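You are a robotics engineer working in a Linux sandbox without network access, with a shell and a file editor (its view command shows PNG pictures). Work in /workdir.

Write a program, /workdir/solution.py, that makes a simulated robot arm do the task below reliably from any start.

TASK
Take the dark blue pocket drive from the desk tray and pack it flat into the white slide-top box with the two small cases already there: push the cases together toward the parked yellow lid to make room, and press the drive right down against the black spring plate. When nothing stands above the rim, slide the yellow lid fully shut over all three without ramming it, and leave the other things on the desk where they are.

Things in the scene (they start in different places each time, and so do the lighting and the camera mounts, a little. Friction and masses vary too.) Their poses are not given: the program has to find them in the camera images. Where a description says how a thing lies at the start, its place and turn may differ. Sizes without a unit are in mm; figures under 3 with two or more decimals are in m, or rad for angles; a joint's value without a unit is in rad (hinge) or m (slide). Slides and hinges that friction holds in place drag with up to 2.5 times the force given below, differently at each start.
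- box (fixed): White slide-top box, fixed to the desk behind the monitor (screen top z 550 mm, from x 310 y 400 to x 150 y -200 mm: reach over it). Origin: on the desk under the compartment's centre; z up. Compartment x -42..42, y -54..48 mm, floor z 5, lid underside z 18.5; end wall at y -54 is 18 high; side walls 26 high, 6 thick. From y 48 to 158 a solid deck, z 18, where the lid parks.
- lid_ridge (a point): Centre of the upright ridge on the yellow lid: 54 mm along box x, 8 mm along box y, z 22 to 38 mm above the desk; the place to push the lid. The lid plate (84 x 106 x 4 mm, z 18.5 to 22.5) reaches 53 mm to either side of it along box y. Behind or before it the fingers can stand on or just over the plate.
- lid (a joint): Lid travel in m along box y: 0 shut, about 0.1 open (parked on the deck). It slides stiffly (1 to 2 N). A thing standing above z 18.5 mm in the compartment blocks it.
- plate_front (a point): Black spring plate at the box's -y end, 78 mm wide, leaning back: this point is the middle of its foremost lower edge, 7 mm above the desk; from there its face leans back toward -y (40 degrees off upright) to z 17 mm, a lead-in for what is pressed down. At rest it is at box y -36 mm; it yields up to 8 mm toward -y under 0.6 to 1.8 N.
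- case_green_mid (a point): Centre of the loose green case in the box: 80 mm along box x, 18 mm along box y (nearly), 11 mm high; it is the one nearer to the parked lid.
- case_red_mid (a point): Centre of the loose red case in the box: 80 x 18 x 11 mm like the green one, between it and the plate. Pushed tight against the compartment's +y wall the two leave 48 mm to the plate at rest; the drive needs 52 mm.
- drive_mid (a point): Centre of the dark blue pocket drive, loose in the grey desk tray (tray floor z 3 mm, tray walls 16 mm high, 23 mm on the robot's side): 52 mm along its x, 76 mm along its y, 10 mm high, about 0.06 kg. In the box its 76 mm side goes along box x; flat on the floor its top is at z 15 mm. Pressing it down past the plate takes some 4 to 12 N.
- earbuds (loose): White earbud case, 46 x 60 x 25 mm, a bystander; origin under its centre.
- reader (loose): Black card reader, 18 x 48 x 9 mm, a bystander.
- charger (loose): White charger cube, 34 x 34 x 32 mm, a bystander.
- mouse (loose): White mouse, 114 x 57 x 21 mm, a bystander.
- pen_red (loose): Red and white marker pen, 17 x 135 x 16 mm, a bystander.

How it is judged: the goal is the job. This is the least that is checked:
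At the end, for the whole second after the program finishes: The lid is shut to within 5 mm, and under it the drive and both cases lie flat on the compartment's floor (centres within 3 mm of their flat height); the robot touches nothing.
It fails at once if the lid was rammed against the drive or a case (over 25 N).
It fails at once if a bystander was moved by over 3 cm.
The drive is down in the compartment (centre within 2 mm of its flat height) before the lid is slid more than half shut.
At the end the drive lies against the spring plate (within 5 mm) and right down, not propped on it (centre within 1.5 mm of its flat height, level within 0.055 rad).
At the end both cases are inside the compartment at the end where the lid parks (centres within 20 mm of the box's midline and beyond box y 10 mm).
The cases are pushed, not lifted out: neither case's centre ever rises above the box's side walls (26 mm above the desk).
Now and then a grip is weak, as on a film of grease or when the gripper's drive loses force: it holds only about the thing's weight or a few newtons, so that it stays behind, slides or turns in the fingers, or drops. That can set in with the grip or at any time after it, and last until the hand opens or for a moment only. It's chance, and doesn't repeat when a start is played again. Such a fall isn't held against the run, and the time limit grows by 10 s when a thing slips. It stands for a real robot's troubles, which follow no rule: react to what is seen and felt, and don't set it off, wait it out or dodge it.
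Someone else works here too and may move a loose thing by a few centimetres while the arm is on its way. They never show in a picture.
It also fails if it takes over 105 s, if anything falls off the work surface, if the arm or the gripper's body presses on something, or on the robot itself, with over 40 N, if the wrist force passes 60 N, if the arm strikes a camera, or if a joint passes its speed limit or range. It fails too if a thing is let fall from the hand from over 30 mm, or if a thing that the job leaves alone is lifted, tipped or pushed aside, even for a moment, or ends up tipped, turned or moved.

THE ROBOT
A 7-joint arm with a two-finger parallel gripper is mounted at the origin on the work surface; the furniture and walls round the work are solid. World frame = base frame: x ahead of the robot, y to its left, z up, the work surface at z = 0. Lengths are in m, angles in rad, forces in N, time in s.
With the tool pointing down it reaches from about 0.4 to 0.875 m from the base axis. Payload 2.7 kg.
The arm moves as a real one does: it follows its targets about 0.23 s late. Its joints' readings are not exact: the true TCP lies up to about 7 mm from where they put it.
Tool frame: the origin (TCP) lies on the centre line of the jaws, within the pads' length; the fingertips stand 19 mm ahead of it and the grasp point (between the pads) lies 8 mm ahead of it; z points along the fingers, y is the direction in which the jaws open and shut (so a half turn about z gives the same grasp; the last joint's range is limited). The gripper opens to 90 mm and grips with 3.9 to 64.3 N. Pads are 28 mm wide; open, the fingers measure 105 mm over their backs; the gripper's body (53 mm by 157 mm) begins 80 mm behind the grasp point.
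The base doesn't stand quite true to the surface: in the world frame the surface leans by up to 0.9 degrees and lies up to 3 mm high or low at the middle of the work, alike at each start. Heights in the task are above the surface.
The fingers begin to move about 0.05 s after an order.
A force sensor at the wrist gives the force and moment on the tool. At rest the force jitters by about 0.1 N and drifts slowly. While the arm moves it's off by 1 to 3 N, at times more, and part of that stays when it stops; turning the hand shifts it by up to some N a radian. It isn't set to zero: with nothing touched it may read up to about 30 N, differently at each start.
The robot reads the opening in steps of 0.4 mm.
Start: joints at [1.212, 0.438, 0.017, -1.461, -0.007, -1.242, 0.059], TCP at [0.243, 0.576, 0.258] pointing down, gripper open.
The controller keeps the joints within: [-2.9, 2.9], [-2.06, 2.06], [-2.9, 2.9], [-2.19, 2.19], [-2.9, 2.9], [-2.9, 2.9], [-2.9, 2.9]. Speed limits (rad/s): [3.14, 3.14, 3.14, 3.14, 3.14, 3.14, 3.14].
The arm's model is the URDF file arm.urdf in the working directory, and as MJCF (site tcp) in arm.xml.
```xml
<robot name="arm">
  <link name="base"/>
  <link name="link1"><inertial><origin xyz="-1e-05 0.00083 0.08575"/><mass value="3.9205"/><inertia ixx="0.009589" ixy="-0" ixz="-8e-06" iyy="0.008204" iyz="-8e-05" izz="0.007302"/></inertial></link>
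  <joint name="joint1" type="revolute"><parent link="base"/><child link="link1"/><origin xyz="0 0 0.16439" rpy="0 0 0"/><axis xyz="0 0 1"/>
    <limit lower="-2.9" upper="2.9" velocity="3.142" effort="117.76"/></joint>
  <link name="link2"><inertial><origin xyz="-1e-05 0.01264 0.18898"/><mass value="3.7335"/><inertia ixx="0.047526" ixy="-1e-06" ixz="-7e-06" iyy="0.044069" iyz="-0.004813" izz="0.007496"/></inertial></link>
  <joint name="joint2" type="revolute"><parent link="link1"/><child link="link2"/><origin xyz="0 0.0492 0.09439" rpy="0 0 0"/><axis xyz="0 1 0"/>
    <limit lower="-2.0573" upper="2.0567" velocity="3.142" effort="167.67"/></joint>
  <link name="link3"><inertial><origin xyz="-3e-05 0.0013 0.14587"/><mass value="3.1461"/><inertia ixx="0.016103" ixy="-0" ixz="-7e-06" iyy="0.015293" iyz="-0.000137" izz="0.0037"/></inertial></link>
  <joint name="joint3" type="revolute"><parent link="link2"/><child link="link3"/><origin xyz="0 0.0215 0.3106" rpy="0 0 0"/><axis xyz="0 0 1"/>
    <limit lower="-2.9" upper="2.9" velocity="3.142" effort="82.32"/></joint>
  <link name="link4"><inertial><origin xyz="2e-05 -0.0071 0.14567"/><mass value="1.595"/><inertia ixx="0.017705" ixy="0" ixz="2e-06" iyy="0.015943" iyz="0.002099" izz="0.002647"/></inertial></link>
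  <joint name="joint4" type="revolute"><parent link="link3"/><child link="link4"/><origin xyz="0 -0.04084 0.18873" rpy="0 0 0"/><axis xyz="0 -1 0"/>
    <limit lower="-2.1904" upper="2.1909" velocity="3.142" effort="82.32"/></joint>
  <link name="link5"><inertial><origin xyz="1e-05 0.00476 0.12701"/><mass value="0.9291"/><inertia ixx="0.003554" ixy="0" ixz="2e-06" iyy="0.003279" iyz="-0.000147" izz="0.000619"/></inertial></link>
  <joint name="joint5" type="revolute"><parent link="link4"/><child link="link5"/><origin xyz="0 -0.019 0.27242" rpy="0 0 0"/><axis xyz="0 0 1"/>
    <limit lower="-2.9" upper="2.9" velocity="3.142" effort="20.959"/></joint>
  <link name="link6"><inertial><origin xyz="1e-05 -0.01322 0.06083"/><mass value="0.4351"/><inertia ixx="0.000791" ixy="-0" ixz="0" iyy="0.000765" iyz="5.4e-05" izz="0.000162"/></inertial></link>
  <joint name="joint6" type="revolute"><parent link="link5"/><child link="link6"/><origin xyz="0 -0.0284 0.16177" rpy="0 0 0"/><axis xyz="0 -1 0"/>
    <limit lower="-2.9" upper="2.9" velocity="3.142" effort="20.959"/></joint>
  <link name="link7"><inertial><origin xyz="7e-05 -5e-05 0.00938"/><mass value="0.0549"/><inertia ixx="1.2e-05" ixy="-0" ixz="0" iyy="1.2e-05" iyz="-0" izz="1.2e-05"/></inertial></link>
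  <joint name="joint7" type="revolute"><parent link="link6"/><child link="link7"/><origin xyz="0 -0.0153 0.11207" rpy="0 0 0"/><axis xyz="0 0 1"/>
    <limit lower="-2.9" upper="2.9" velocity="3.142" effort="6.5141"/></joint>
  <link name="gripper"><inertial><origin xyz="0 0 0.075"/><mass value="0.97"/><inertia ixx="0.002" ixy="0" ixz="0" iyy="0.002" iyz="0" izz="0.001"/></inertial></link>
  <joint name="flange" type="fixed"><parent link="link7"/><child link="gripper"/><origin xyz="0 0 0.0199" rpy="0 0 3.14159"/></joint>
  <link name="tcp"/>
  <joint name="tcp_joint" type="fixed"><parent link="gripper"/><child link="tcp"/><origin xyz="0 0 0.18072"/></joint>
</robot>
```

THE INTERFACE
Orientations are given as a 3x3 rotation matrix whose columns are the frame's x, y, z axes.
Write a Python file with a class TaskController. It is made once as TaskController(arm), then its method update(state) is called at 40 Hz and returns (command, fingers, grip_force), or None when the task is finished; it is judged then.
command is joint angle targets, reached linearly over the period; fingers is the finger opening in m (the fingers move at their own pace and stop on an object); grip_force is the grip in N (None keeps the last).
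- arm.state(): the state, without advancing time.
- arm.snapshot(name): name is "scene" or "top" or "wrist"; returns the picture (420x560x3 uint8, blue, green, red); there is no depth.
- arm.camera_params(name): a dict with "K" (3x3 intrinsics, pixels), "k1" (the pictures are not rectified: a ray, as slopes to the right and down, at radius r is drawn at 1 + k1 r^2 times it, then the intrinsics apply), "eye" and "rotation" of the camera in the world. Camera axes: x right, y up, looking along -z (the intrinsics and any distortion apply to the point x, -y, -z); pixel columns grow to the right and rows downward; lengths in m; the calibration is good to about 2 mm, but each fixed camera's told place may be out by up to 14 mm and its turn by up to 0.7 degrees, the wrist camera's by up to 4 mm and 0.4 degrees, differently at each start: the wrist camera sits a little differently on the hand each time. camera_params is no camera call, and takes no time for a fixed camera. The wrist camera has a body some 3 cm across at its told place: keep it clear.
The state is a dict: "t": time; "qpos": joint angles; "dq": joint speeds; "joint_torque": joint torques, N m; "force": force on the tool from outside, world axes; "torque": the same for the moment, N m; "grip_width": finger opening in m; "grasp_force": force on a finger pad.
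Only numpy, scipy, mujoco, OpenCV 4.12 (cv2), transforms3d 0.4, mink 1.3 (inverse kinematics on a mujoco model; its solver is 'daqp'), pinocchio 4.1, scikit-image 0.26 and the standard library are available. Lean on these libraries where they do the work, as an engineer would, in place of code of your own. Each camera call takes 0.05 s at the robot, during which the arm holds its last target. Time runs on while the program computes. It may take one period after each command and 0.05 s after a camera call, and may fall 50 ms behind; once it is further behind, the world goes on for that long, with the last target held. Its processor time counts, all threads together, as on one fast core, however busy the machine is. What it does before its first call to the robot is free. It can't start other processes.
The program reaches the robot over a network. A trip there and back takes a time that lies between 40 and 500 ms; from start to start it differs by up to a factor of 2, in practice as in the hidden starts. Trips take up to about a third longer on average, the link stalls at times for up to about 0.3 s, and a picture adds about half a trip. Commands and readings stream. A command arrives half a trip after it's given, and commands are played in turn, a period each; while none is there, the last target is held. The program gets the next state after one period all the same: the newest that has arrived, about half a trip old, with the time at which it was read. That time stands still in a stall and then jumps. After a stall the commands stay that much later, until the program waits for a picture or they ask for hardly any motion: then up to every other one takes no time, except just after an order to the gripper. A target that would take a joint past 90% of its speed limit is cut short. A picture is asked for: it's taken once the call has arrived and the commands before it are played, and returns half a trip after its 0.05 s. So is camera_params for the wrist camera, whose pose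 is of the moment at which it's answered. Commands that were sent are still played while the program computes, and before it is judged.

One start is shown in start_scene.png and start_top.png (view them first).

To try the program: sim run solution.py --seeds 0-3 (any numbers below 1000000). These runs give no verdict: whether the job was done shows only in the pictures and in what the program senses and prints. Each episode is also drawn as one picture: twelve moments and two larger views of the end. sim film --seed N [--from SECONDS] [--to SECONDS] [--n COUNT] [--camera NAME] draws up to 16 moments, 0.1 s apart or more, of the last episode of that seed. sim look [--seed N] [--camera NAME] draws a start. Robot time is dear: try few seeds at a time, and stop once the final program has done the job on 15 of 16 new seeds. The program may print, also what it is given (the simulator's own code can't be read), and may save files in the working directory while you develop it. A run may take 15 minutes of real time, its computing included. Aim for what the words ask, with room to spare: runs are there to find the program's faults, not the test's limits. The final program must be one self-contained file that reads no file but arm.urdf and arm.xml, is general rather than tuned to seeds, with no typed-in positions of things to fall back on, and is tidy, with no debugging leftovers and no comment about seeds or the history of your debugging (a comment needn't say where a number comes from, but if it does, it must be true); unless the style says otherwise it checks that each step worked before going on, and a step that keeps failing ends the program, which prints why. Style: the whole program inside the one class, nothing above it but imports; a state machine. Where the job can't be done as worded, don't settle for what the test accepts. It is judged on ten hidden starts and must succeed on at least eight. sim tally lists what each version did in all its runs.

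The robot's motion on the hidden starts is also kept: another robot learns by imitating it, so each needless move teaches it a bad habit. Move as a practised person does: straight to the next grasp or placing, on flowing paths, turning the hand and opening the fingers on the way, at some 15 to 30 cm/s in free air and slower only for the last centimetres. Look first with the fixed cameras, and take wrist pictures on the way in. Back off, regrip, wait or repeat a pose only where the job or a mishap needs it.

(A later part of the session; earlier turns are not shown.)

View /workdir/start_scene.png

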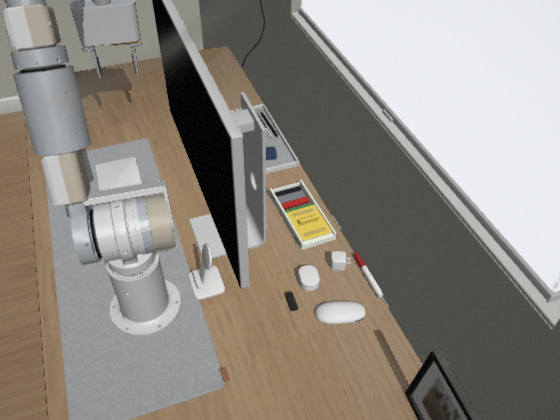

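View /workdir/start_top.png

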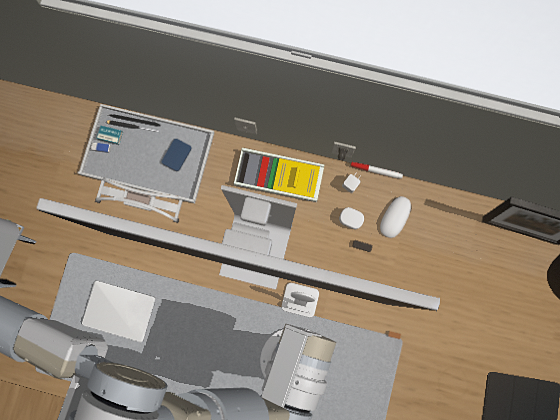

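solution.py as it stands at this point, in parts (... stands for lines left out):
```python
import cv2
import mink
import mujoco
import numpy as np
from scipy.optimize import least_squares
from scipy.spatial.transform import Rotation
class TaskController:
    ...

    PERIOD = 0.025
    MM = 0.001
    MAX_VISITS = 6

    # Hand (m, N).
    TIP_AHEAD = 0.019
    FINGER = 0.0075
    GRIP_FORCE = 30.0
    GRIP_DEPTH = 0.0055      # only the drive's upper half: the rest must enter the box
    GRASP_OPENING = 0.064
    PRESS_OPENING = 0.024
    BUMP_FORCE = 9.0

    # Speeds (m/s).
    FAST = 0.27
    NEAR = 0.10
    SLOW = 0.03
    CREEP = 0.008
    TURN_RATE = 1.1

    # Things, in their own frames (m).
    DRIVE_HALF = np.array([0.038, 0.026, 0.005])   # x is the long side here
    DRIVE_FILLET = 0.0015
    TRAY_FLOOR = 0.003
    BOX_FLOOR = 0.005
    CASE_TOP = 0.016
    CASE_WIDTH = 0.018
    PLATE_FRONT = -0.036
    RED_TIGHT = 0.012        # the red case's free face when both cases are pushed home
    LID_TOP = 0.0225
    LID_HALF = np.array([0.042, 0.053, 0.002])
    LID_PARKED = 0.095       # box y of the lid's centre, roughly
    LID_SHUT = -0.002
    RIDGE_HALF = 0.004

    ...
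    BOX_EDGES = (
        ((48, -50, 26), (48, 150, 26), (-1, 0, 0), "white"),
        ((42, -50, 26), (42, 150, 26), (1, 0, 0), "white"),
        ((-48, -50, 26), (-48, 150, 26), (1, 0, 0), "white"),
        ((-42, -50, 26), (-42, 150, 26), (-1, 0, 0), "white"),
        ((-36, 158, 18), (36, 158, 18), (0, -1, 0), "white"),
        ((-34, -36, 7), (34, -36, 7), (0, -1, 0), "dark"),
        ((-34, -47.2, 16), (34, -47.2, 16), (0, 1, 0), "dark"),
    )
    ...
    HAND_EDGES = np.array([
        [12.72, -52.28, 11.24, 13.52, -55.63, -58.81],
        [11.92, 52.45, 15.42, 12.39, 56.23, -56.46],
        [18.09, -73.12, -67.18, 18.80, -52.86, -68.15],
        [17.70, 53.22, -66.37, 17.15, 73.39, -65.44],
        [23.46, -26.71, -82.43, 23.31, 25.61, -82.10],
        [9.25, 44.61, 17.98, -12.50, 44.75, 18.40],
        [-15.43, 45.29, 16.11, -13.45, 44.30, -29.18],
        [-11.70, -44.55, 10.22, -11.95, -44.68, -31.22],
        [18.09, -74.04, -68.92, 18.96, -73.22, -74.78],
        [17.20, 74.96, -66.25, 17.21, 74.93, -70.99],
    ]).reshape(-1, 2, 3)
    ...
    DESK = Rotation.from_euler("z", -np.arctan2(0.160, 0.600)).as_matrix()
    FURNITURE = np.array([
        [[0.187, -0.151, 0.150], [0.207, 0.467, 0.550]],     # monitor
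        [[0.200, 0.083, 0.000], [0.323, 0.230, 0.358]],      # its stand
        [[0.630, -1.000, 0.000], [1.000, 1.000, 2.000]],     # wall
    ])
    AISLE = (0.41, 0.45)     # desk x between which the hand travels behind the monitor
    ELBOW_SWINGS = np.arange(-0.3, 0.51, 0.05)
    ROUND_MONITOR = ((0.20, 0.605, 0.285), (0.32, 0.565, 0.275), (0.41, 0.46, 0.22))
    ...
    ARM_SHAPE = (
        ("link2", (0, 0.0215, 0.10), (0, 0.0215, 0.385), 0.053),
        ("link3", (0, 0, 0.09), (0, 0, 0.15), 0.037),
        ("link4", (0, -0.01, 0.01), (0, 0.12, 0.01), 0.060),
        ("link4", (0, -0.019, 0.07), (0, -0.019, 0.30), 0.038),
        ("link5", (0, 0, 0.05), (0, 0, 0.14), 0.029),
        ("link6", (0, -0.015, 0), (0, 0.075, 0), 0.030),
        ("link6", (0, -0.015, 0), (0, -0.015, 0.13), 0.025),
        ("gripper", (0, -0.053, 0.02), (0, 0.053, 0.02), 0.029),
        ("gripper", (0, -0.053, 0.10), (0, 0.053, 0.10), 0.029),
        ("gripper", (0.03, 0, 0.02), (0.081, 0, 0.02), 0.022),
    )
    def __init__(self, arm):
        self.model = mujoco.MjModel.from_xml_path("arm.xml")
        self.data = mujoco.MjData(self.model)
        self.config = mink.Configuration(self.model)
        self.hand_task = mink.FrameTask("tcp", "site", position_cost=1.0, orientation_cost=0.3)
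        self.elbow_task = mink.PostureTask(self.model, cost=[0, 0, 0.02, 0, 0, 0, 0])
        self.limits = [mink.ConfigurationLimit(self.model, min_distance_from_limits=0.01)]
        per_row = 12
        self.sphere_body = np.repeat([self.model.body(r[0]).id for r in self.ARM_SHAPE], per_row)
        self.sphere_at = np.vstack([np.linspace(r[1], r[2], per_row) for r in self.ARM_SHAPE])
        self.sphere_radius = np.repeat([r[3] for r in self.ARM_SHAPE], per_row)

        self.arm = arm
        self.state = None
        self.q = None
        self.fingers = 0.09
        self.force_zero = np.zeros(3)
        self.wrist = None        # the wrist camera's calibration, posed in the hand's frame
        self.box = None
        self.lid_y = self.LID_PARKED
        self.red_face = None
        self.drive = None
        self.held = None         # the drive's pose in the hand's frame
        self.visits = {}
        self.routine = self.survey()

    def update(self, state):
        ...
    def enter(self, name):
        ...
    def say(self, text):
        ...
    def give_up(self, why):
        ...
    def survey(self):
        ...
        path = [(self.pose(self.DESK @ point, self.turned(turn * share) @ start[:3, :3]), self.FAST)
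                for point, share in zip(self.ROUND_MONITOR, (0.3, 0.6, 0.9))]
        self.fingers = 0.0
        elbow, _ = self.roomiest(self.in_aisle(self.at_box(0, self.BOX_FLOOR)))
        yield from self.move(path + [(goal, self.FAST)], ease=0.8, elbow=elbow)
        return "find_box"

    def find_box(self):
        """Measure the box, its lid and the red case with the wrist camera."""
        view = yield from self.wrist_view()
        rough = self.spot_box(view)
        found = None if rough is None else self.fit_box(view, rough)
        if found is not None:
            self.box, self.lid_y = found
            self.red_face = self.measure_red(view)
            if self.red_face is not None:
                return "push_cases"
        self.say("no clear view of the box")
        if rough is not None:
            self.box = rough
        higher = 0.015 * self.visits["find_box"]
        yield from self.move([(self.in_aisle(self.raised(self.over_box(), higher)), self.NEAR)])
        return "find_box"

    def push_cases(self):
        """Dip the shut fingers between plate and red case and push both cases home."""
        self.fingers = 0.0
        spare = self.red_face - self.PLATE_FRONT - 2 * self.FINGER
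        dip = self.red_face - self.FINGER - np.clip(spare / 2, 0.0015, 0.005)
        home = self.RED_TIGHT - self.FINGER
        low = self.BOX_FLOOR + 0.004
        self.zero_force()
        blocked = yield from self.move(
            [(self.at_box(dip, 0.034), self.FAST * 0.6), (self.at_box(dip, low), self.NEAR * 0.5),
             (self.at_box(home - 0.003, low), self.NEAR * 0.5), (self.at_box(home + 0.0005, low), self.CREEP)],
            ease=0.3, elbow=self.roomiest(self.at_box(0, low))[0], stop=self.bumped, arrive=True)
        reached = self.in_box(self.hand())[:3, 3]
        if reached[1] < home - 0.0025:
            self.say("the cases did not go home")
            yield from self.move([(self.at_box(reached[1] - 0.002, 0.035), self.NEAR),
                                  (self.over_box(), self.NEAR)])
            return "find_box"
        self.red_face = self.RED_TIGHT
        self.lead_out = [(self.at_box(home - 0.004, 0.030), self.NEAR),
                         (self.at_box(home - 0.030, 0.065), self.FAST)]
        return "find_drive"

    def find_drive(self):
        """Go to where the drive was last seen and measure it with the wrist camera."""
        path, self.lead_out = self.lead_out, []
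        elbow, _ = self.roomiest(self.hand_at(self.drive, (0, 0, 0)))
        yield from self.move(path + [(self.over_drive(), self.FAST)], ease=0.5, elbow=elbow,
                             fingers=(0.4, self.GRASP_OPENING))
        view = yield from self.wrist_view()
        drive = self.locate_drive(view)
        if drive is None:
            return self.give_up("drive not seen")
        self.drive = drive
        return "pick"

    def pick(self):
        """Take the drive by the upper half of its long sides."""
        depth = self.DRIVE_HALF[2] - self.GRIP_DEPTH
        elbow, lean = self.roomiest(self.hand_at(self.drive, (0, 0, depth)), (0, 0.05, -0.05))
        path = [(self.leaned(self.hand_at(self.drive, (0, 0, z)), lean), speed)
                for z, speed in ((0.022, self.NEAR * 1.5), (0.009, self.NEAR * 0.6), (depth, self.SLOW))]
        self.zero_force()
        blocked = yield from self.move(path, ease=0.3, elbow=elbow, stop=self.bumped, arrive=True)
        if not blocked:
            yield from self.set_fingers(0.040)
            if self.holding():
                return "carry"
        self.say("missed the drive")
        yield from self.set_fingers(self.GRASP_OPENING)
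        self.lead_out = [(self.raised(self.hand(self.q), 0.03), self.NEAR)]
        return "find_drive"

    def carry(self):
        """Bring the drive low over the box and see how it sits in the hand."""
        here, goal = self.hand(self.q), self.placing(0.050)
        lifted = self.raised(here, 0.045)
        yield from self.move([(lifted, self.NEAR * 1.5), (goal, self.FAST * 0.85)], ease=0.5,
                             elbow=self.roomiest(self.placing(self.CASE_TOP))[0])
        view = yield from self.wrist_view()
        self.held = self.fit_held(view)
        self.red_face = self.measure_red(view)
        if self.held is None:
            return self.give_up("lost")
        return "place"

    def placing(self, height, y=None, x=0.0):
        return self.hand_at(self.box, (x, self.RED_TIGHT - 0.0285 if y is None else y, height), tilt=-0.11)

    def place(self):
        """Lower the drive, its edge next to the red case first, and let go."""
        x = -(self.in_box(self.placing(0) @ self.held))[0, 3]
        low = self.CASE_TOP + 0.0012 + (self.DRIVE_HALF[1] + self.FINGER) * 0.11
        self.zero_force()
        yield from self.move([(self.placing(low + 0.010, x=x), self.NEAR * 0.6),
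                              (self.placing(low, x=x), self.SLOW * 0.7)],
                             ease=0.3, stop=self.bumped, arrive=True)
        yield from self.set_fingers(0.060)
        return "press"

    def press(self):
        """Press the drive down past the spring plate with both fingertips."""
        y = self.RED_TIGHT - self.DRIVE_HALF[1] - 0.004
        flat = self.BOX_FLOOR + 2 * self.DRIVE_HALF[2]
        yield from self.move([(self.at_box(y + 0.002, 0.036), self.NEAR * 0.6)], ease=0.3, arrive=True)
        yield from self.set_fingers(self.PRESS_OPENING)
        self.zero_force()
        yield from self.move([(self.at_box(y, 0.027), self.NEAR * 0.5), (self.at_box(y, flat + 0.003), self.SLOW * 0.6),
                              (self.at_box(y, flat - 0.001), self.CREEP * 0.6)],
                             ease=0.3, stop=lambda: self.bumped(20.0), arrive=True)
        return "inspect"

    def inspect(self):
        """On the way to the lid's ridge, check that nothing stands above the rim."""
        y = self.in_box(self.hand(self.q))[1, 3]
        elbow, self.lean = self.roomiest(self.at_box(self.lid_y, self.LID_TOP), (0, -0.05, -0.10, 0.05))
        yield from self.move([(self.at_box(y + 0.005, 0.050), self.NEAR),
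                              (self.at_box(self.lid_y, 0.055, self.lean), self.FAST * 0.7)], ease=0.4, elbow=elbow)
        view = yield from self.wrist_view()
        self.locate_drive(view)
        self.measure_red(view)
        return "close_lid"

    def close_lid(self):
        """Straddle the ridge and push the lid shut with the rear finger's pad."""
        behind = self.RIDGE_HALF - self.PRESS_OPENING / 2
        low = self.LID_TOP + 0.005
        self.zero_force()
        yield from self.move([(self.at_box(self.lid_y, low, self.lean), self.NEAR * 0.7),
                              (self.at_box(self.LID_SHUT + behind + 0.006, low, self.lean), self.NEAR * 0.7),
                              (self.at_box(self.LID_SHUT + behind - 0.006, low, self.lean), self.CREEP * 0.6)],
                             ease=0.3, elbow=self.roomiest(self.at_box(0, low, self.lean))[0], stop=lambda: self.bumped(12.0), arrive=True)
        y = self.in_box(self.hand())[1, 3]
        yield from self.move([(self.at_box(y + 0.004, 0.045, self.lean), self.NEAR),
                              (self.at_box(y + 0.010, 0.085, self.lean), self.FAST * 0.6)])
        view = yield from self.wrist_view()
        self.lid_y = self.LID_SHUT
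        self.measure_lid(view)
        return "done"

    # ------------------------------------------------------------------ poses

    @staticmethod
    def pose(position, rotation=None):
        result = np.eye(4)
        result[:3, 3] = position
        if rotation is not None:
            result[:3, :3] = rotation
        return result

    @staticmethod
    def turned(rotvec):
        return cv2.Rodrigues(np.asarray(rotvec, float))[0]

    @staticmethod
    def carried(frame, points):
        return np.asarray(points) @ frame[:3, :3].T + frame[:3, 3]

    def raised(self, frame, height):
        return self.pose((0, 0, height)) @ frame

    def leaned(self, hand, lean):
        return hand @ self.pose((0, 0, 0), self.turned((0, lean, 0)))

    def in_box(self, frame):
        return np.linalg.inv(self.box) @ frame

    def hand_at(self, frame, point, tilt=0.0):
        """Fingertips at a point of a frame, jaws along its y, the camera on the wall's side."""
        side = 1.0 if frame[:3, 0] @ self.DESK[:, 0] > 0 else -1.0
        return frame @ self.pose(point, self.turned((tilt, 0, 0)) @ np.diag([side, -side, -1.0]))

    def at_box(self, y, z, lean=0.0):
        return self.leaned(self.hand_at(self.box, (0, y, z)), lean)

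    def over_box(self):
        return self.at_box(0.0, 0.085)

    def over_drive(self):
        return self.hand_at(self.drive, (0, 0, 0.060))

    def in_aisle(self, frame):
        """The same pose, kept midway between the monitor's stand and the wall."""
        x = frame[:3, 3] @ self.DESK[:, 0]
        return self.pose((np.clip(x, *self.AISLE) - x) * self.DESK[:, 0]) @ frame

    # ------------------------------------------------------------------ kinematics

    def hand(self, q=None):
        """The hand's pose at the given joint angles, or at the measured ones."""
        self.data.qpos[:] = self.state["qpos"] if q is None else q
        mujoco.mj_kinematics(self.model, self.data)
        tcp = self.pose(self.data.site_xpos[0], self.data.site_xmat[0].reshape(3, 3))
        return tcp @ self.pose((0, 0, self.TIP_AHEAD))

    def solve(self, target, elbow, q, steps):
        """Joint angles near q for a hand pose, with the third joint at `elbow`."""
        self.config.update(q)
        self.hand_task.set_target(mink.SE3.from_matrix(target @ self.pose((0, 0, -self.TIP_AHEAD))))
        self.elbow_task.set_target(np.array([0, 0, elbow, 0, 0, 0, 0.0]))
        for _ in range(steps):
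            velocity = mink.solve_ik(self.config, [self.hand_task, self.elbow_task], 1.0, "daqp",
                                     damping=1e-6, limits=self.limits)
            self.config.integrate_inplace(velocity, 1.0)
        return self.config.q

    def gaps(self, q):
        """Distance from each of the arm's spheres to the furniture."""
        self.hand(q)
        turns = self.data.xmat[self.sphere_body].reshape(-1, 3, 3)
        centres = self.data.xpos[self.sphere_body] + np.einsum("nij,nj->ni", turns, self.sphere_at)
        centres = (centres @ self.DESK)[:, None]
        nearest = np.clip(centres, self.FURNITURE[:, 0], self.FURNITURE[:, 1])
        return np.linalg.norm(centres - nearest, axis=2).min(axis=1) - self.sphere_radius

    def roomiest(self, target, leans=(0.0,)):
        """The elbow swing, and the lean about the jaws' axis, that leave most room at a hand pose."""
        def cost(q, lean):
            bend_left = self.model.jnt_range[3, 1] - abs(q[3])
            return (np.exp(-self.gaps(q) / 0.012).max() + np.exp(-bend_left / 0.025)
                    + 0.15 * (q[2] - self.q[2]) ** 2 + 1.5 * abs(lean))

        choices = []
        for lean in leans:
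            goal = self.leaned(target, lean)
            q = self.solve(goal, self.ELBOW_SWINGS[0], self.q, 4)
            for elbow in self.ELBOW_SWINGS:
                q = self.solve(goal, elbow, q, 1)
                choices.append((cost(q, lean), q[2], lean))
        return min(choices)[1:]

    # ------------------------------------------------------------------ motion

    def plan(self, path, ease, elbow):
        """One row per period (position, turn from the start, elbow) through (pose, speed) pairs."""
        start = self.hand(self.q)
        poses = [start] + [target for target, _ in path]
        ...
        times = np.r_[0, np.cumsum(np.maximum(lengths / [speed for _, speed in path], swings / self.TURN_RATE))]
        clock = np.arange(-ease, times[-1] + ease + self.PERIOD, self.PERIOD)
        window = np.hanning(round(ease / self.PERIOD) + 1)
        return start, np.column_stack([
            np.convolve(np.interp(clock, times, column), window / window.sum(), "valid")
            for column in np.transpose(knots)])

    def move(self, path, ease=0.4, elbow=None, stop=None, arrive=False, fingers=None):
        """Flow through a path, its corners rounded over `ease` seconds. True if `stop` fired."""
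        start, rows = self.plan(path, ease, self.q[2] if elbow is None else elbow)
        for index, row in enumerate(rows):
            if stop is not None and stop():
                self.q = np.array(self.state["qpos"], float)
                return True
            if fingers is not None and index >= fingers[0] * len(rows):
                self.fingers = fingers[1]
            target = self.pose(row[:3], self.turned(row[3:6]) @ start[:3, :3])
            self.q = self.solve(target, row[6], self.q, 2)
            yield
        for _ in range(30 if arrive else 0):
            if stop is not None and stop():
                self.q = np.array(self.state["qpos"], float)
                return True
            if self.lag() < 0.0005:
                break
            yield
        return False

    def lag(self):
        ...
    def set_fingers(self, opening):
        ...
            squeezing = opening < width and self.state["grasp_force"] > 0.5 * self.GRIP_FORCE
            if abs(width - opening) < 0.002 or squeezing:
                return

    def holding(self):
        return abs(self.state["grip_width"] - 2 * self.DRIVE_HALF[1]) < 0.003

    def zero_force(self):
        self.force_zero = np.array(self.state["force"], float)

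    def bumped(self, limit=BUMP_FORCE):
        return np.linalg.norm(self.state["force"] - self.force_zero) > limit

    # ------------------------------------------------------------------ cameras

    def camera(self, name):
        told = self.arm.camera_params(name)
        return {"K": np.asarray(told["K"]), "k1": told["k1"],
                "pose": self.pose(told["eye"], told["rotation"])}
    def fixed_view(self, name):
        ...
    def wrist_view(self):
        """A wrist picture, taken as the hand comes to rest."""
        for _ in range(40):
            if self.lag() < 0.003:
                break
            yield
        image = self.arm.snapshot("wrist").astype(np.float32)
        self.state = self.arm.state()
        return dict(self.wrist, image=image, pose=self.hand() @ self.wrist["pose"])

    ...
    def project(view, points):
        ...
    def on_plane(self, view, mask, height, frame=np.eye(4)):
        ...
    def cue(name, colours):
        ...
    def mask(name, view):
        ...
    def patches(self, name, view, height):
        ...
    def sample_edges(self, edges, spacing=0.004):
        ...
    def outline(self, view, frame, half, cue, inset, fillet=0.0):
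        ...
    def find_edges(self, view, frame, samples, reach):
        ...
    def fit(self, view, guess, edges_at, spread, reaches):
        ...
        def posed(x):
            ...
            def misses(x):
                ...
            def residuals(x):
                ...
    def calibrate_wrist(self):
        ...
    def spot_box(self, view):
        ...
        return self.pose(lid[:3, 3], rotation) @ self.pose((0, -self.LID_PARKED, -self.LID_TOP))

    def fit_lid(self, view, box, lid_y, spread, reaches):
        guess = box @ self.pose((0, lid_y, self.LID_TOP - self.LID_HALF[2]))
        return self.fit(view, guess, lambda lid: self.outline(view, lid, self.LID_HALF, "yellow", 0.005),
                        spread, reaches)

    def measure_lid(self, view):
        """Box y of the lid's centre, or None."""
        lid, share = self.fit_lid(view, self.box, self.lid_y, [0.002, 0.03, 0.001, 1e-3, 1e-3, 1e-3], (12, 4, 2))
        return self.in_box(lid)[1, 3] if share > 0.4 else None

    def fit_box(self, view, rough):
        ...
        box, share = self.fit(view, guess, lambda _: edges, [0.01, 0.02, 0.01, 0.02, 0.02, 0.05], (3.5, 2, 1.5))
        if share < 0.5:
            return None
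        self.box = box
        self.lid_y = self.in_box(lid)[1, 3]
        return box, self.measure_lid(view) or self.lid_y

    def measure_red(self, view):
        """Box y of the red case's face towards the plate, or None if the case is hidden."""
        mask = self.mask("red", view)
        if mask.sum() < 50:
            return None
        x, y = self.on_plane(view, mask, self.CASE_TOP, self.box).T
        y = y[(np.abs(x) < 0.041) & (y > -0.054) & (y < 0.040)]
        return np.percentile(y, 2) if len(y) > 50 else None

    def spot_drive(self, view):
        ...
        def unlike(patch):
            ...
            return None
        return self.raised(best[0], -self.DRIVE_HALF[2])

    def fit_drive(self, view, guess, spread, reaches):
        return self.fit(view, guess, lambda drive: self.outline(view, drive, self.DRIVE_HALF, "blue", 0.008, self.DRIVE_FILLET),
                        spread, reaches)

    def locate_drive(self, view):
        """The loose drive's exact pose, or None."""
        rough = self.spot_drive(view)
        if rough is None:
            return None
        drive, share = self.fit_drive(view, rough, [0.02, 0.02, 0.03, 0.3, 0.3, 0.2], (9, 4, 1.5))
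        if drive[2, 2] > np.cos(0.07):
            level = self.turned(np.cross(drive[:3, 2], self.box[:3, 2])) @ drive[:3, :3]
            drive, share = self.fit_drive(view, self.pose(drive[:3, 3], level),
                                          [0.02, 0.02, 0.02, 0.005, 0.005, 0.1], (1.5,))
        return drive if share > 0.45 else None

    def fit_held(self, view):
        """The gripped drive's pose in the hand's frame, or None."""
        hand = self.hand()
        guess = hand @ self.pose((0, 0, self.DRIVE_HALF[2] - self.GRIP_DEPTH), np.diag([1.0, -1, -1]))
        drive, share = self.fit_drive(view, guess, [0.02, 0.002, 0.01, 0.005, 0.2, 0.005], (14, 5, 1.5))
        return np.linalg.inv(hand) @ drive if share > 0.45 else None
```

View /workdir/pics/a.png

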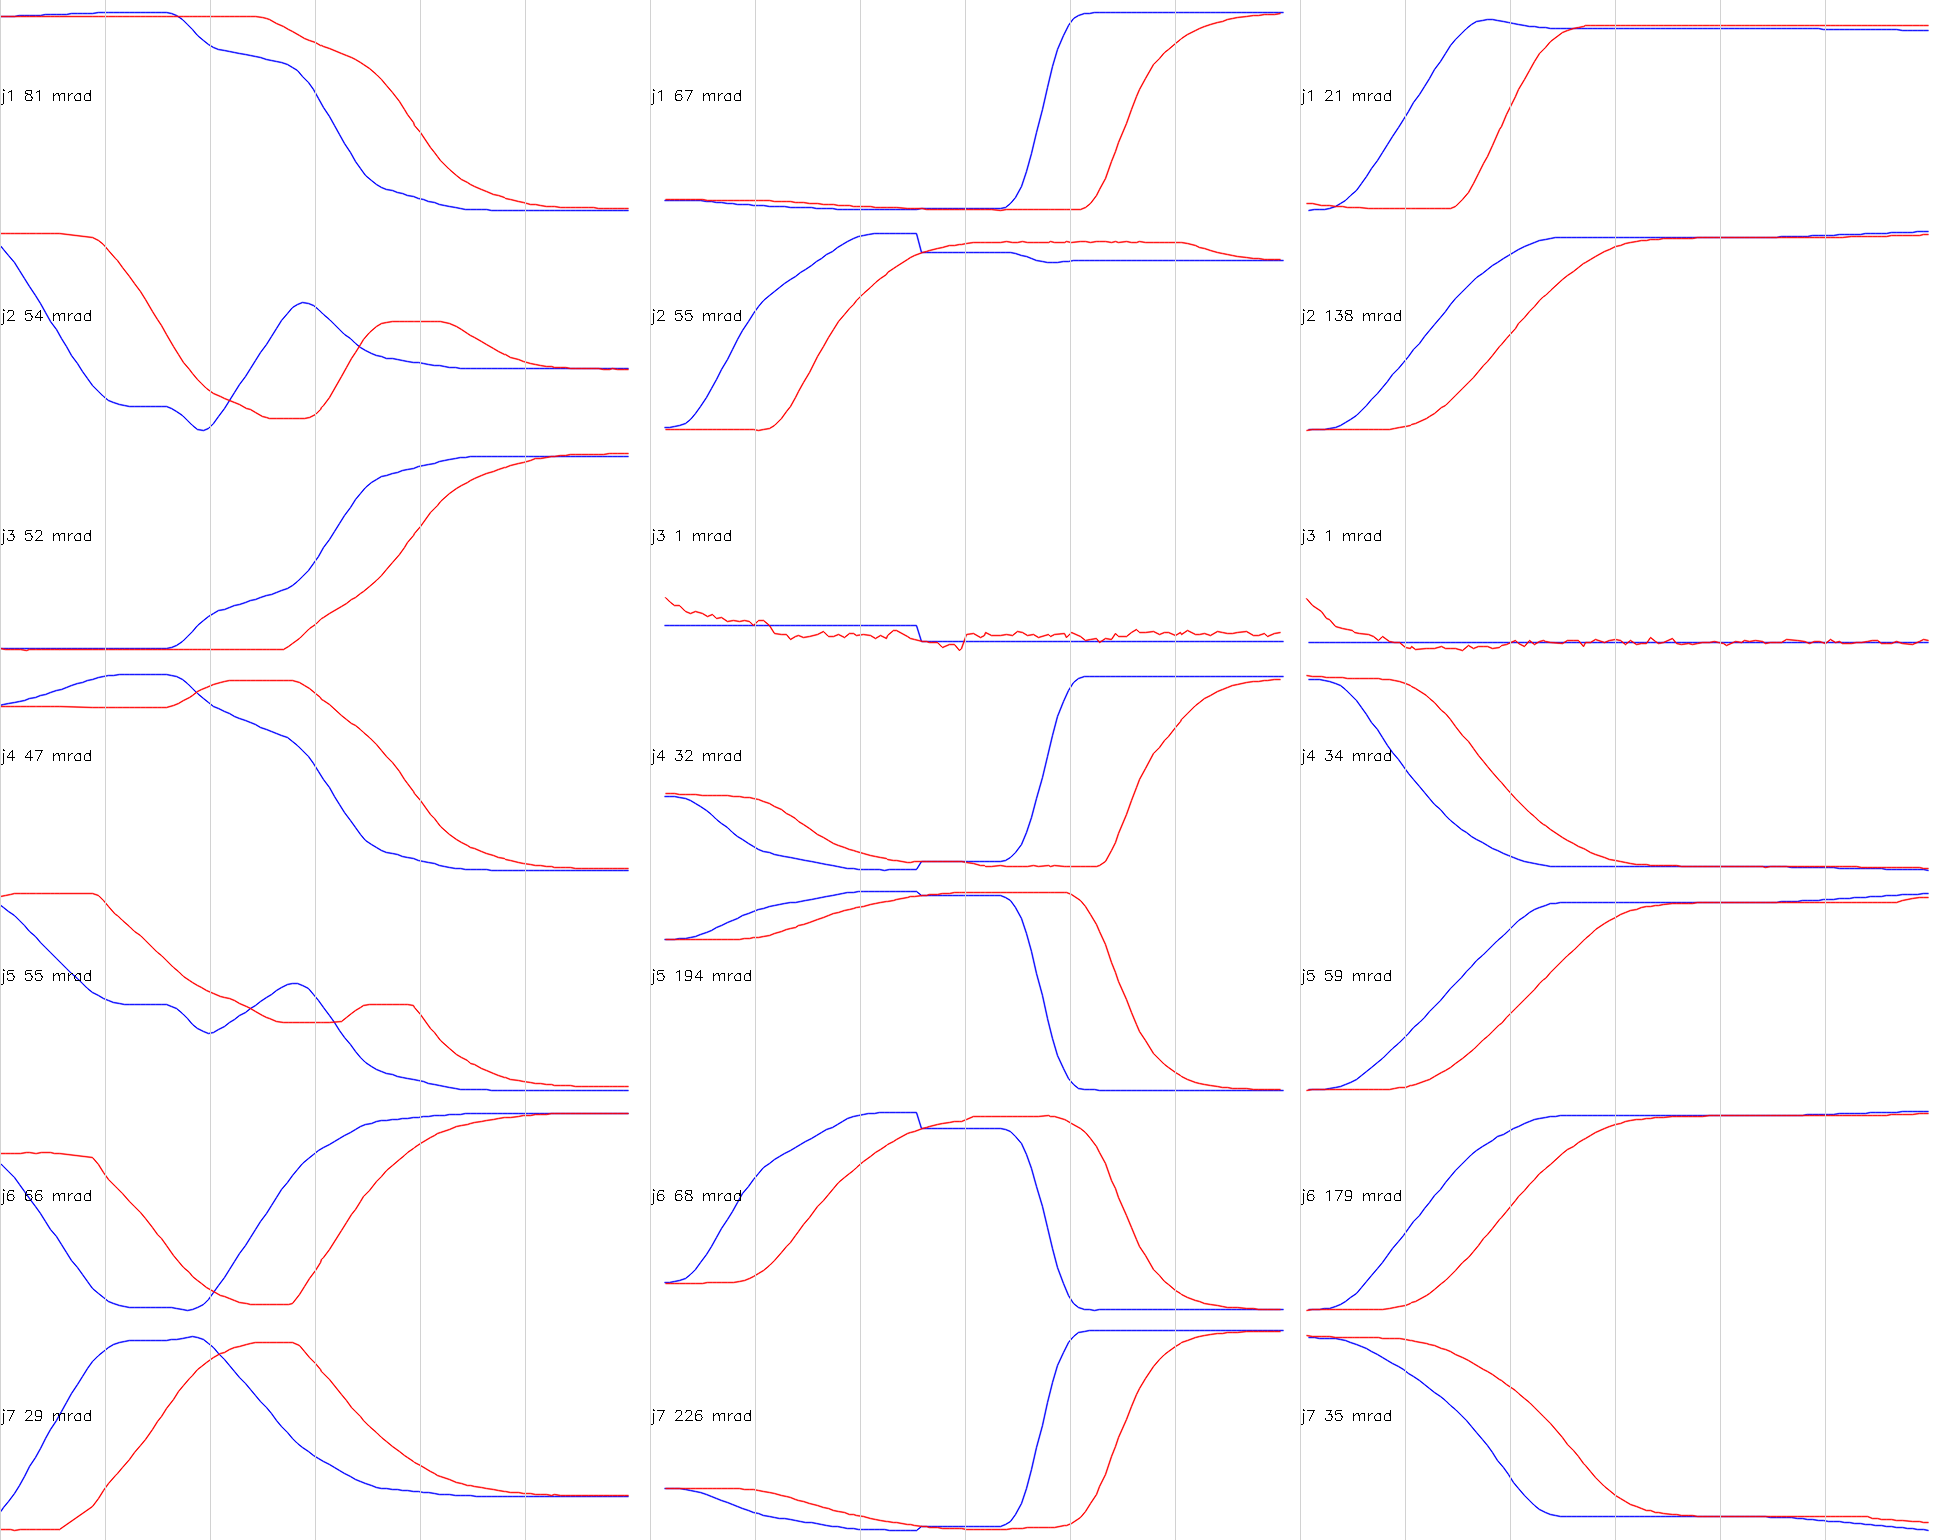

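```bash
cd /workdir; python - <<'E'
s=open('solution.py').read()
def R(a,b):
    global s
    assert s.count(a)==1,a
    s=s.replace(a,b)
i=s.index("    def find_box(self)");j=s.index("    # ------------------------------------------------------------------ poses")
s=s[:i]+'''    def find_box(self):
        """Measure the box, its lid and the red case with the wrist camera."""
        view = yield from self.wrist_view()
        rough = self.spot_box(view)
        box = None if rough is None else self.fit_box(view, rough)
        if box is not None:
            if self.tray_spot is None:      # the fixed camera was out by as much for the drive
                self.drive = self.pose(box[:3, 3] - self.box[:3, 3]) @ self.drive
            self.box = box
            self.lid_y = self.measure_lid(view, self.LID_PARKED)
            self.red_face = self.measure_red(view)
            if self.lid_y is not None and self.red_face is not None:
                return "push_cases"
        elif rough is not None:
            self.box = rough
        self.say("no clear view of the box")
        higher = 0.015 * self.visits["find_box"]
        yield from self.move([(self.in_aisle(self.raised(self.over_box(), higher)), self.NEAR)])
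        return "find_box"

    def push_cases(self):
        """Dip the shut fingers between the plate and the red case and push both cases home."""
        self.fingers = 0.0
        spare = self.red_face - self.PLATE_FRONT - 2 * self.FINGER
        dip = self.red_face - self.FINGER - np.clip(spare / 2, 0.002, 0.007)
        home = self.RED_HOME - self.FINGER
        low = self.BOX_FLOOR + 0.005
        elbow, _ = self.roomiest(self.at_box(0, low))
        self.zero_force()
        yield from self.move(
            [(self.at_box(dip, 0.038), self.BRISK), (self.at_box(dip, low), self.NEAR),
             (self.at_box(max(dip, home - 0.003), low), self.SLOW * 1.5),
             (self.at_box(home + 0.0006, low), self.CREEP)],
            elbow=elbow, max_force=self.BUMP_FORCE, within=0.001)
        _, y, z = self.in_box(self.hand())[:3, 3]

        # The fingers leave the red case sideways: lifted along it they would drag it back.
        self.lead_out = [(self.at_box(y - 0.010, z + 0.001), self.NEAR),
                         (self.at_box(y - 0.028, 0.040), self.BRISK)]
        if y < home - 0.0025 or z > low + 0.003:
            self.say("the cases did not go home")
            return "return_to_box"
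        self.red_face = self.RED_HOME
        self.lead_out.append((self.at_box(y - 0.070, 0.065), self.FAST))
        return "find_drive"

    def return_to_box(self):
        yield from self.travel(self.over_box(), self.at_box(0, self.BOX_FLOOR), 0.0)
        return "find_box"

    def find_drive(self):
        """Go over the drive's last known place and measure it with the wrist camera."""
        upright = self.upright(self.drive)
        yield from self.travel(self.hand_at(upright, (0, 0, 0.060)), self.hand_at(upright, (0, 0, 0)),
                               self.GRASP_OPENING)
        view = yield from self.wrist_view()
        rough = self.spot_drive(view)
        if rough is None:
            return "search"
        drive = self.locate_drive(view, rough)
        self.drive = rough if drive is None else drive
        if drive is None or np.linalg.norm((drive - self.hand())[:2, 3]) > 0.045:
            self.say("no clear view of the drive")
            return "find_drive"
        if self.tray_spot is None:
            self.tray_spot = drive
        return "press" if self.ready_to_press(drive) else "pick"

    def search(self):
        """Look for a lost drive from higher up, between the tray and the box first."""
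        self.say("searching for the drive")
        y = (-0.12, -0.26, 0.04)[(self.visits["search"] - 1) % 3]
        lookout = self.in_aisle(self.at_box(y, 0.17))
        yield from self.travel(lookout, lookout, 0.09)
        drive = self.spot_drive((yield from self.wrist_view()))
        if drive is None:
            return "search"
        self.drive = drive
        return "find_drive"

    def pick(self):
        """Take the drive by the upper half of its long sides."""
        grasp = self.grasp_frame(self.drive)
        elbow, lean = self.roomiest(self.hand_at(grasp, (0, 0, 0)), (0, 0.05, -0.05))
        path = [(self.leaned(self.hand_at(grasp, (0, 0, z)), lean), speed)
                for z, speed in ((0.024, self.BRISK), (0.009, self.NEAR), (0, self.SLOW))]
        self.zero_force()
        blocked = yield from self.move(path, elbow=elbow, max_force=self.BUMP_FORCE, within=0.0015)
        if not blocked:
            self.fingers = 0.040
            yield from self.until(lambda: self.state["grip_width"] < 2 * self.DRIVE_HALF[1] + 0.001)
            if self.holding():
                return "carry"
        self.say("the fingers met something" if blocked else "the fingers missed the drive")
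        self.fingers = self.GRASP_OPENING
        self.lead_out = [(self.raised(self.hand(self.q), 0.03), self.BRISK)]
        return "find_drive"

    def carry(self):
        """Bring the drive low over the box and see how it sits in the hand."""
        here = self.hand(self.q)
        lifted = self.raised(here, max(0.053 - self.in_box(here)[2, 3], 0.02))
        elbow, _ = self.roomiest(self.placing(self.RED_HOME, self.CASE_TOP))
        yield from self.move([(lifted, self.BRISK), (self.placing(self.RED_HOME, 0.052), self.FAST)],
                             ease=0.5, elbow=elbow, go_on=self.holding)
        if self.holding():
            view = yield from self.wrist_view()
        self.held = self.fit_held(view) if self.holding() else None
        if self.held is None:
            return "dropped"
        self.red_face = self.measure_red(view) or self.red_face
        if abs(self.held[0, 3]) > 0.015 or abs(self.held[2, 0]) > 0.2:
            self.say("the drive has slipped in the fingers")
            return "put_back"
        if self.red_face < self.RED_HOME - self.MAX_NUDGE:
            self.say("the cases have moved")
            return "put_back"
        return "place"

    def dropped(self):
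        """The drive is no longer properly in the hand: look for it where the grip was lost."""
        self.say("lost the drive")
        lost = self.last_held
        self.drive = self.upright(lost @ self.pose((0, 0, 0), np.diag([1.0, -1, -1])))
        self.drive[2, 3] = self.box[2, 3] + 0.02
        self.fingers = self.GRASP_OPENING
        return "find_drive"
        yield

    def put_back(self):
        """Lay the drive down where it was found, to take it afresh."""
        spot = self.upright(self.tray_spot)
        over = self.hand_at(spot, (0, 0, 0))
        drop = spot[2, 3] - self.DRIVE_HALF[2] + 0.002 - self.corners(over @ self.held)[:, 2].min()
        release = self.raised(over, max(drop, 0.0))
        elbow, _ = self.roomiest(release)
        yield from self.move([(self.raised(release, 0.045), self.FAST), (self.raised(release, 0.010), self.BRISK),
                              (release, self.SLOW)], ease=0.4, elbow=elbow, go_on=self.holding, within=0.002)
        if not self.holding():
            return "dropped"
        yield from self.let_go(self.GRASP_OPENING)
        self.drive = spot
        self.lead_out = [(self.raised(release, 0.045), self.BRISK)]
        return "return_to_box" if self.red_face < self.RED_HOME - self.MAX_NUDGE else "find_drive"

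    def place(self):
        """Lower the drive, the edge by the red case first, close up to that case and let go."""
        corners = self.corners(self.in_box(self.placing(self.RED_HOME, 0) @ self.held))
        x = -corners[:, 0].mean()
        finger_on_case = self.CASE_TOP + (self.DRIVE_HALF[1] + self.FINGER) * self.PLACE_TILT
        low = max(finger_on_case, self.BOX_FLOOR - corners[:, 2].min()) + 0.0012
        face = min(self.red_face, self.RED_HOME)
        path = [(self.placing(face, low + 0.012, x), self.NEAR), (self.placing(face, low, x), self.SLOW)]
        if face < self.RED_HOME - 0.0015:
            path.append((self.placing(self.RED_HOME + 0.001, low, x), self.SLOW / 2))
        self.zero_force()
        blocked = yield from self.move(path, max_force=self.BUMP_FORCE, within=0.0012)
        in_place = self.holding() and not blocked
        yield from self.let_go(0.060)

        # Rise just over the drive's high edge; the fingers can then close for the press.
        clear = self.at_box(self.PRESS_Y, max(0.035, low + 0.010))
        if not in_place:
            self.say("the drive did not go in cleanly")
            self.drive = self.box @ self.pose((0, self.PRESS_Y, 0.015))
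            self.lead_out = [(clear, self.NEAR)]
            return "find_drive"
        yield from self.move([(clear, self.NEAR)], within=0.006)
        return "press"

    def press(self):
        """Press the drive down past the spring plate with both fingertips."""
        flat = self.BOX_FLOOR + 2 * self.DRIVE_HALF[2]
        elbow = self.roomiest(self.at_box(self.PRESS_Y, flat))[0] if self.lead_in() > 0.03 else None
        self.fingers = self.PRESS_OPENING
        self.zero_force()
        yield from self.move(
            [(self.at_box(self.PRESS_Y, 0.031), self.NEAR), (self.at_box(self.PRESS_Y, 0.025), self.SLOW),
             (self.at_box(self.PRESS_Y, flat - 0.0012), self.CREEP * 1.5)],
            elbow=elbow, max_force=self.PRESS_FORCE, within=0.0013, patience=2.5)
        self.pressed = self.in_box(self.hand())[2, 3] < flat + 0.0015
        return "inspect"

    def lead_in(self):
        return self.in_box(self.hand(self.q))[2, 3] - 0.015

    def inspect(self):
        """On the way to the lid's ridge, check that the drive lies flat beside the cases."""
        self.lead_out = [(self.at_box(self.PRESS_Y, 0.035), self.BRISK)]
        if self.pressed:
            elbow, self.lean = self.roomiest(self.at_box(self.lid_y, self.LID_TOP), (0, -0.05, -0.10, 0.05))
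            path = [(self.at_box(self.PRESS_Y + 0.030, 0.054), self.BRISK),
                    (self.at_box(self.lid_y + 0.002, 0.054, self.lean), self.FAST * 0.8)]
            yield from self.move(self.lead_out + path, ease=0.4, elbow=elbow)
            self.lead_out = []
            view = yield from self.wrist_view()
            self.lid_y = self.measure_lid(view, self.lid_y) or self.lid_y
            if self.seated(view):
                return "close_lid"
        self.say("the drive is not down in the box")
        self.drive = self.box @ self.pose((0, self.PRESS_Y, 0.015))
        return "find_drive"

    def close_lid(self):
        """Straddle the ridge, push the lid shut with the rear finger's pad, and check it."""
        def at(y, z=self.LID_TOP + 0.006):
            return self.at_box(y, z, self.lean)

        shut = self.LID_SHUT + self.RIDGE_HALF - self.PRESS_OPENING / 2
        elbow, _ = self.roomiest(at(shut))
        self.zero_force()
        yield from self.move(
            [(at(self.lid_y + 0.002, 0.045), self.BRISK), (at(self.lid_y), self.NEAR),
             (at(min(shut + 0.005, self.lid_y)), self.LID_SPEED), (at(shut - 0.006), self.CREEP*.5)],
            elbow=elbow, max_force=self.LID_FORCE, within=0.001)
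        y = self.in_box(self.hand())[1, 3]
        yield from self.move([(at(y + 0.006), self.NEAR), (at(y + 0.008, 0.070), self.BRISK)])
        view = yield from self.wrist_view()
        expected = y - shut + self.LID_SHUT
        self.lid_y = self.measure_lid(view, expected) or expected
        if self.lid_y < self.LID_SHUT + 0.0025:
            self.say("the drive is packed and the lid is shut")
            return "done"
        self.say("the lid is not shut")
        if self.lid_y > self.RED_HOME + self.LID_HALF[1] - 0.004:
            return "press"
        return "close_lid"

'''+s[j:]

R('''    def over_drive(self):
        return self.hand_at(self.drive, (0, 0, 0.060))
''','''    def placing(self, red_face, z, x=0.0):
        """The hand tilted down towards the red case, the held drive just short of that case's face."""
        return self.hand_at(self.box, (x, red_face - self.DRIVE_HALF[1] - 0.002, z), -self.PLACE_TILT)

    def upright(self, frame, tilt_kept=0.0):
        """A frame levelled with the desk, but for at most `tilt_kept` of its tilt."""
        axis = np.cross(frame[:3, 2], self.box[:3, 2])
        tilt = np.arcsin(np.linalg.norm(axis)) + 1e-9
        undo = self.turned(axis / np.sin(tilt) * max(tilt - tilt_kept, 0.0))
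        return self.pose(frame[:3, 3], undo @ frame[:3, :3])

    def grasp_frame(self, drive):
        """Where the fingertips go; less deep on a leaning drive, whose low side is near the ground."""
        depth = self.GRIP_DEPTH - min(0.006 * abs(drive[2, 1]), 0.002)
        return self.upright(drive @ self.pose((0, 0, self.DRIVE_HALF[2] - depth)), 0.25)

    def corners(self, drive):
        return self.carried(drive, np.mgrid[-1:2:2, -1:2:2, -1:2:2].reshape(3, -1).T * self.DRIVE_HALF)

    def ready_to_press(self, drive):
        """Whether the drive lies square between the side walls, clear of the red case."""
        x, y, z = self.corners(self.in_box(drive)).T
        return (np.abs(x).max() < 0.0435 and z.max() < 0.030 and y.min() > -0.0465
                and y.max() < self.RED_HOME + 0.0015 and z[y > y.mean()].min() < self.CASE_TOP - 0.003)
''')
i=s.index("    def move(self");j=s.index("    def zero_force")
s=s[:i]+'''    def move(self, path, ease=0.3, elbow=None, max_force=np.inf, go_on=None, within=None, patience=0.8,
             opening=None):
        """Flow through (pose, speed) pairs, the corners rounded over `ease` seconds.

        The hand brakes once `go_on` turns false, and gives way and returns True on feeling
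        `max_force`. With `within` it waits, up to `patience` seconds, until it is that near
        the end. `opening` is ordered on the way.
        """
        start, rows = self.plan(path, ease, self.q[2] if elbow is None else elbow)
        last = len(rows) - 1
        clock, rate = 0.0, 1.0
        while clock < last or (within and self.lag() > within and clock < last + patience / self.PERIOD):
            push = self.state["force"] - self.force_zero
            if np.linalg.norm(push) > max_force:
                q = self.state["qpos"]
                self.q = self.solve(self.pose(0.0015 * push / np.linalg.norm(push)) @ self.hand(), q[2], q, 2)
                return True
            if rate < 1.0 or (go_on is not None and not go_on()):
                rate -= self.PERIOD / 0.3
                if rate <= 0:
                    break
            clock += rate
            if opening is not None and clock > 0.5 * last:
                self.fingers = opening
            index = min(int(clock), last - 1)
            row = rows[index] + min(clock - index, 1.0) * (rows[index + 1] - rows[index])
            self.q = self.solve(self.pose(row[:3], self.turned(row[3:6]) @ start[:3, :3]), row[6], self.q, 2)
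            yield
        return False

    def travel(self, goal, work, opening):
        """Leave by the pending way out and go to `goal`, the elbow swung to suit the pose `work`."""
        path, self.lead_out = self.lead_out + [(goal, self.FAST)], []
        yield from self.move(path, ease=0.4, elbow=self.roomiest(work)[0], opening=opening)

    def until(self, condition, patience=1.5):
        for _ in range(round(patience / self.PERIOD)):
            if condition():
                return
            yield

    def lag(self):
        return np.linalg.norm(self.hand()[:3, 3] - self.hand(self.q)[:3, 3])

    def let_go(self, opening):
        self.fingers = opening
        yield from self.until(lambda: self.state["grip_width"] > 2 * self.DRIVE_HALF[1] + 0.001)

    def holding(self):
        """Whether the jaws stand at the drive's width; notes where the hand last was so."""
        held = abs(self.state["grip_width"] - 2 * self.DRIVE_HALF[1]) < 0.003
        if held:
            self.last_held = self.hand()
        return held

'''+s[j:]
R('''
    def bumped(self, limit=BUMP_FORCE):
        return np.linalg.norm(self.state["force"] - self.force_zero) > limit
''','')
R('''        for _ in range(40):
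            if self.lag() < 0.003:
                break
            yield
''','''        yield from self.until(lambda: self.lag() < 0.003)
''')
i=s.index("    def measure_lid");j=s.index("    def measure_red")
s=s[:i]+'''    def measure_lid(self, view, lid_y):
        """Box y of the lid's centre, sought near `lid_y`, or None."""
        lid, share = self.fit_lid(view, self.box, lid_y, [0.002, 0.03, 0.001, 1e-3, 1e-3, 1e-3], (14, 4, 2))
        return self.in_box(lid)[1, 3] if share > 0.4 else None

    def fit_box(self, view, rough):
        """The box's exact pose, or None. The lid gives all of it but the place along its slide."""
        lid, _ = self.fit_lid(view, rough, self.LID_PARKED, [0.02, 0.02, 0.02, 1e-3, 1e-3, 0.1], (8, 3))
        guess = lid @ self.pose((0, -self.LID_PARKED, self.LID_HALF[2] - self.LID_TOP))
        edges = [(np.multiply(first, self.MM), np.multiply(last, self.MM), rising, cue)
                 for first, last, rising, cue in self.BOX_EDGES]
        across = self.sample_edges([edge for edge in edges if edge[2][1]])
        guess = max((guess @ self.pose((0, shift, 0)) for shift in np.arange(-0.02, 0.02, 0.002)),
                    key=lambda box: np.clip(self.find_edges(view, box, across, 1.5)[2], 0, 0.2).sum())
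        box, share = self.fit(view, guess, lambda _: edges, [0.01, 0.02, 0.01, 0.015, 0.008, 0.05], (3.5, 2, 1.5))
        return box if share > 0.5 else None

'''+s[j:]
i=s.index("    def locate_drive");j=s.index("    def fit_held")
s=s[:i]+'''    def locate_drive(self, view, rough):
        """The loose drive's exact pose, or None."""
        drive, share = self.fit_drive(view, rough, [0.02, 0.02, 0.03, 0.3, 0.3, 0.2], (9, 4, 1.5))
        if drive[:3, 2] @ self.box[:3, 2] > np.cos(0.07):
            drive, share = self.fit_drive(view, self.upright(drive), [0.02, 0.02, 0.02, 0.005, 0.005, 0.1], (1.5,))
        return drive if share > 0.5 else None

    def seated(self, view):
        """Whether the drive's top face is seen level and low in its place by the plate."""
        flat = self.BOX_FLOOR + 2 * self.DRIVE_HALF[2]
        guess = self.box @ self.pose((0, self.RED_HOME - self.DRIVE_HALF[1] - 0.001, flat))
        half = self.DRIVE_HALF * (1, 1, 0)
        top, share = self.fit(view, guess, lambda face: self.outline(view, face, half, "blue", 0.008),
                              [0.01, 0.01, 0.005, 0.1, 0.1, 0.1], (7, 3, 1.5))
        top = self.in_box(top)
        print('seated', show(top), share)
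        return share > 0.5 and abs(top[2, 3] - flat) < 0.005 and top[2, 2] > np.cos(0.12)

'''+s[j:]
R("    FINGER = 0.0075\n","    FINGER = 0.008\n")
R("    BUMP_FORCE = 9.0\n","    PLACE_TILT = 0.12\n    BUMP_FORCE = 8.0\n    PRESS_FORCE = 17.0\n    LID_FORCE = 10.0\n")
R("    NEAR = 0.10\n","    BRISK = 0.16\n    NEAR = 0.08\n    LID_SPEED = 0.055\n")
R("    SLOW = 0.03\n","    SLOW = 0.025\n")
s=s.replace("RED_TIGHT = 0.012 ","RED_HOME = 0.012  ")
R("    LID_TOP = ","    MAX_NUDGE = 0.007        # how far the held drive may push the cases home\n    PRESS_Y = -0.018\n    LID_TOP = ")
R("    CASE_WIDTH = 0.018\n","")
R("        self.visits = {}\n","        self.last_held = None\n        self.tray_spot = None\n        self.pressed = False\n        self.lean = 0.0\n        self.lead_out = []\n        self.visits = {}\n")
open('solution.py','w').write(s)
E
cat solution.py devtail.py > dev.py; sim run dev.py --seeds 5
```

```text
seed 5: ran (29.6 s)
  peaks (forces smoothed over 0.04 s; joint_speed as a share of its limit): {'wrist_N': 12.6, 'joint_speed': 0.36}
  printed:
      4.0 survey->find_box drive 59.9 -300.4 8.0 0.0 0.0 -12.2
      4.6 find_box->push_cases box 453.3 196.5 1.4 0.7 0.3 177.0 lid 91.8 red -0.0017273994514951114
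      6.6 push_cases->find_drive hand 0.2 4.1 9.4 180.0 0.1 180.0 w 0.4 F [ 0.   0.3 -0.6]
      9.2 find_drive->pick drive 58.1 -312.6 10.4 -0.0 0.0 -11.9
     11.0 pick->carry hand 58.0 -312.7 10.1 -180.0 -0.0 168.1 w 51.5 F [-0.2 -0.   1.1]
     13.7 carry->place held 0.4 -0.1 -0.9 -180.0 0.9 0.1 red 0.012290611226498825
     16.1 place->press hand 1.9 -14.2 31.0 -179.3 0.2 179.5 w 60.0 F [0.1 0.1 1. ]
     20.1 press->inspect hand 0.6 -18.4 15.0 180.0 0.0 -179.9 w 23.9 F [-2.  -1.6 12.1]
    seated 0.1 -13.1 15.9 1.6 -1.3 0.4 1.0
     21.8 inspect->close_lid drive 58.1 -312.6 10.4 -0.0 0.0 -11.9 red 0.012290611226498825
    [ 28.2 s] the drive is packed and the lid is shut
     28.2 close_lid->done lid -0.00400607517249732
    log 1799216024.695 {}
seed 5 drawn, picture: /workdir/pics/film_9_5.png
1 run
```

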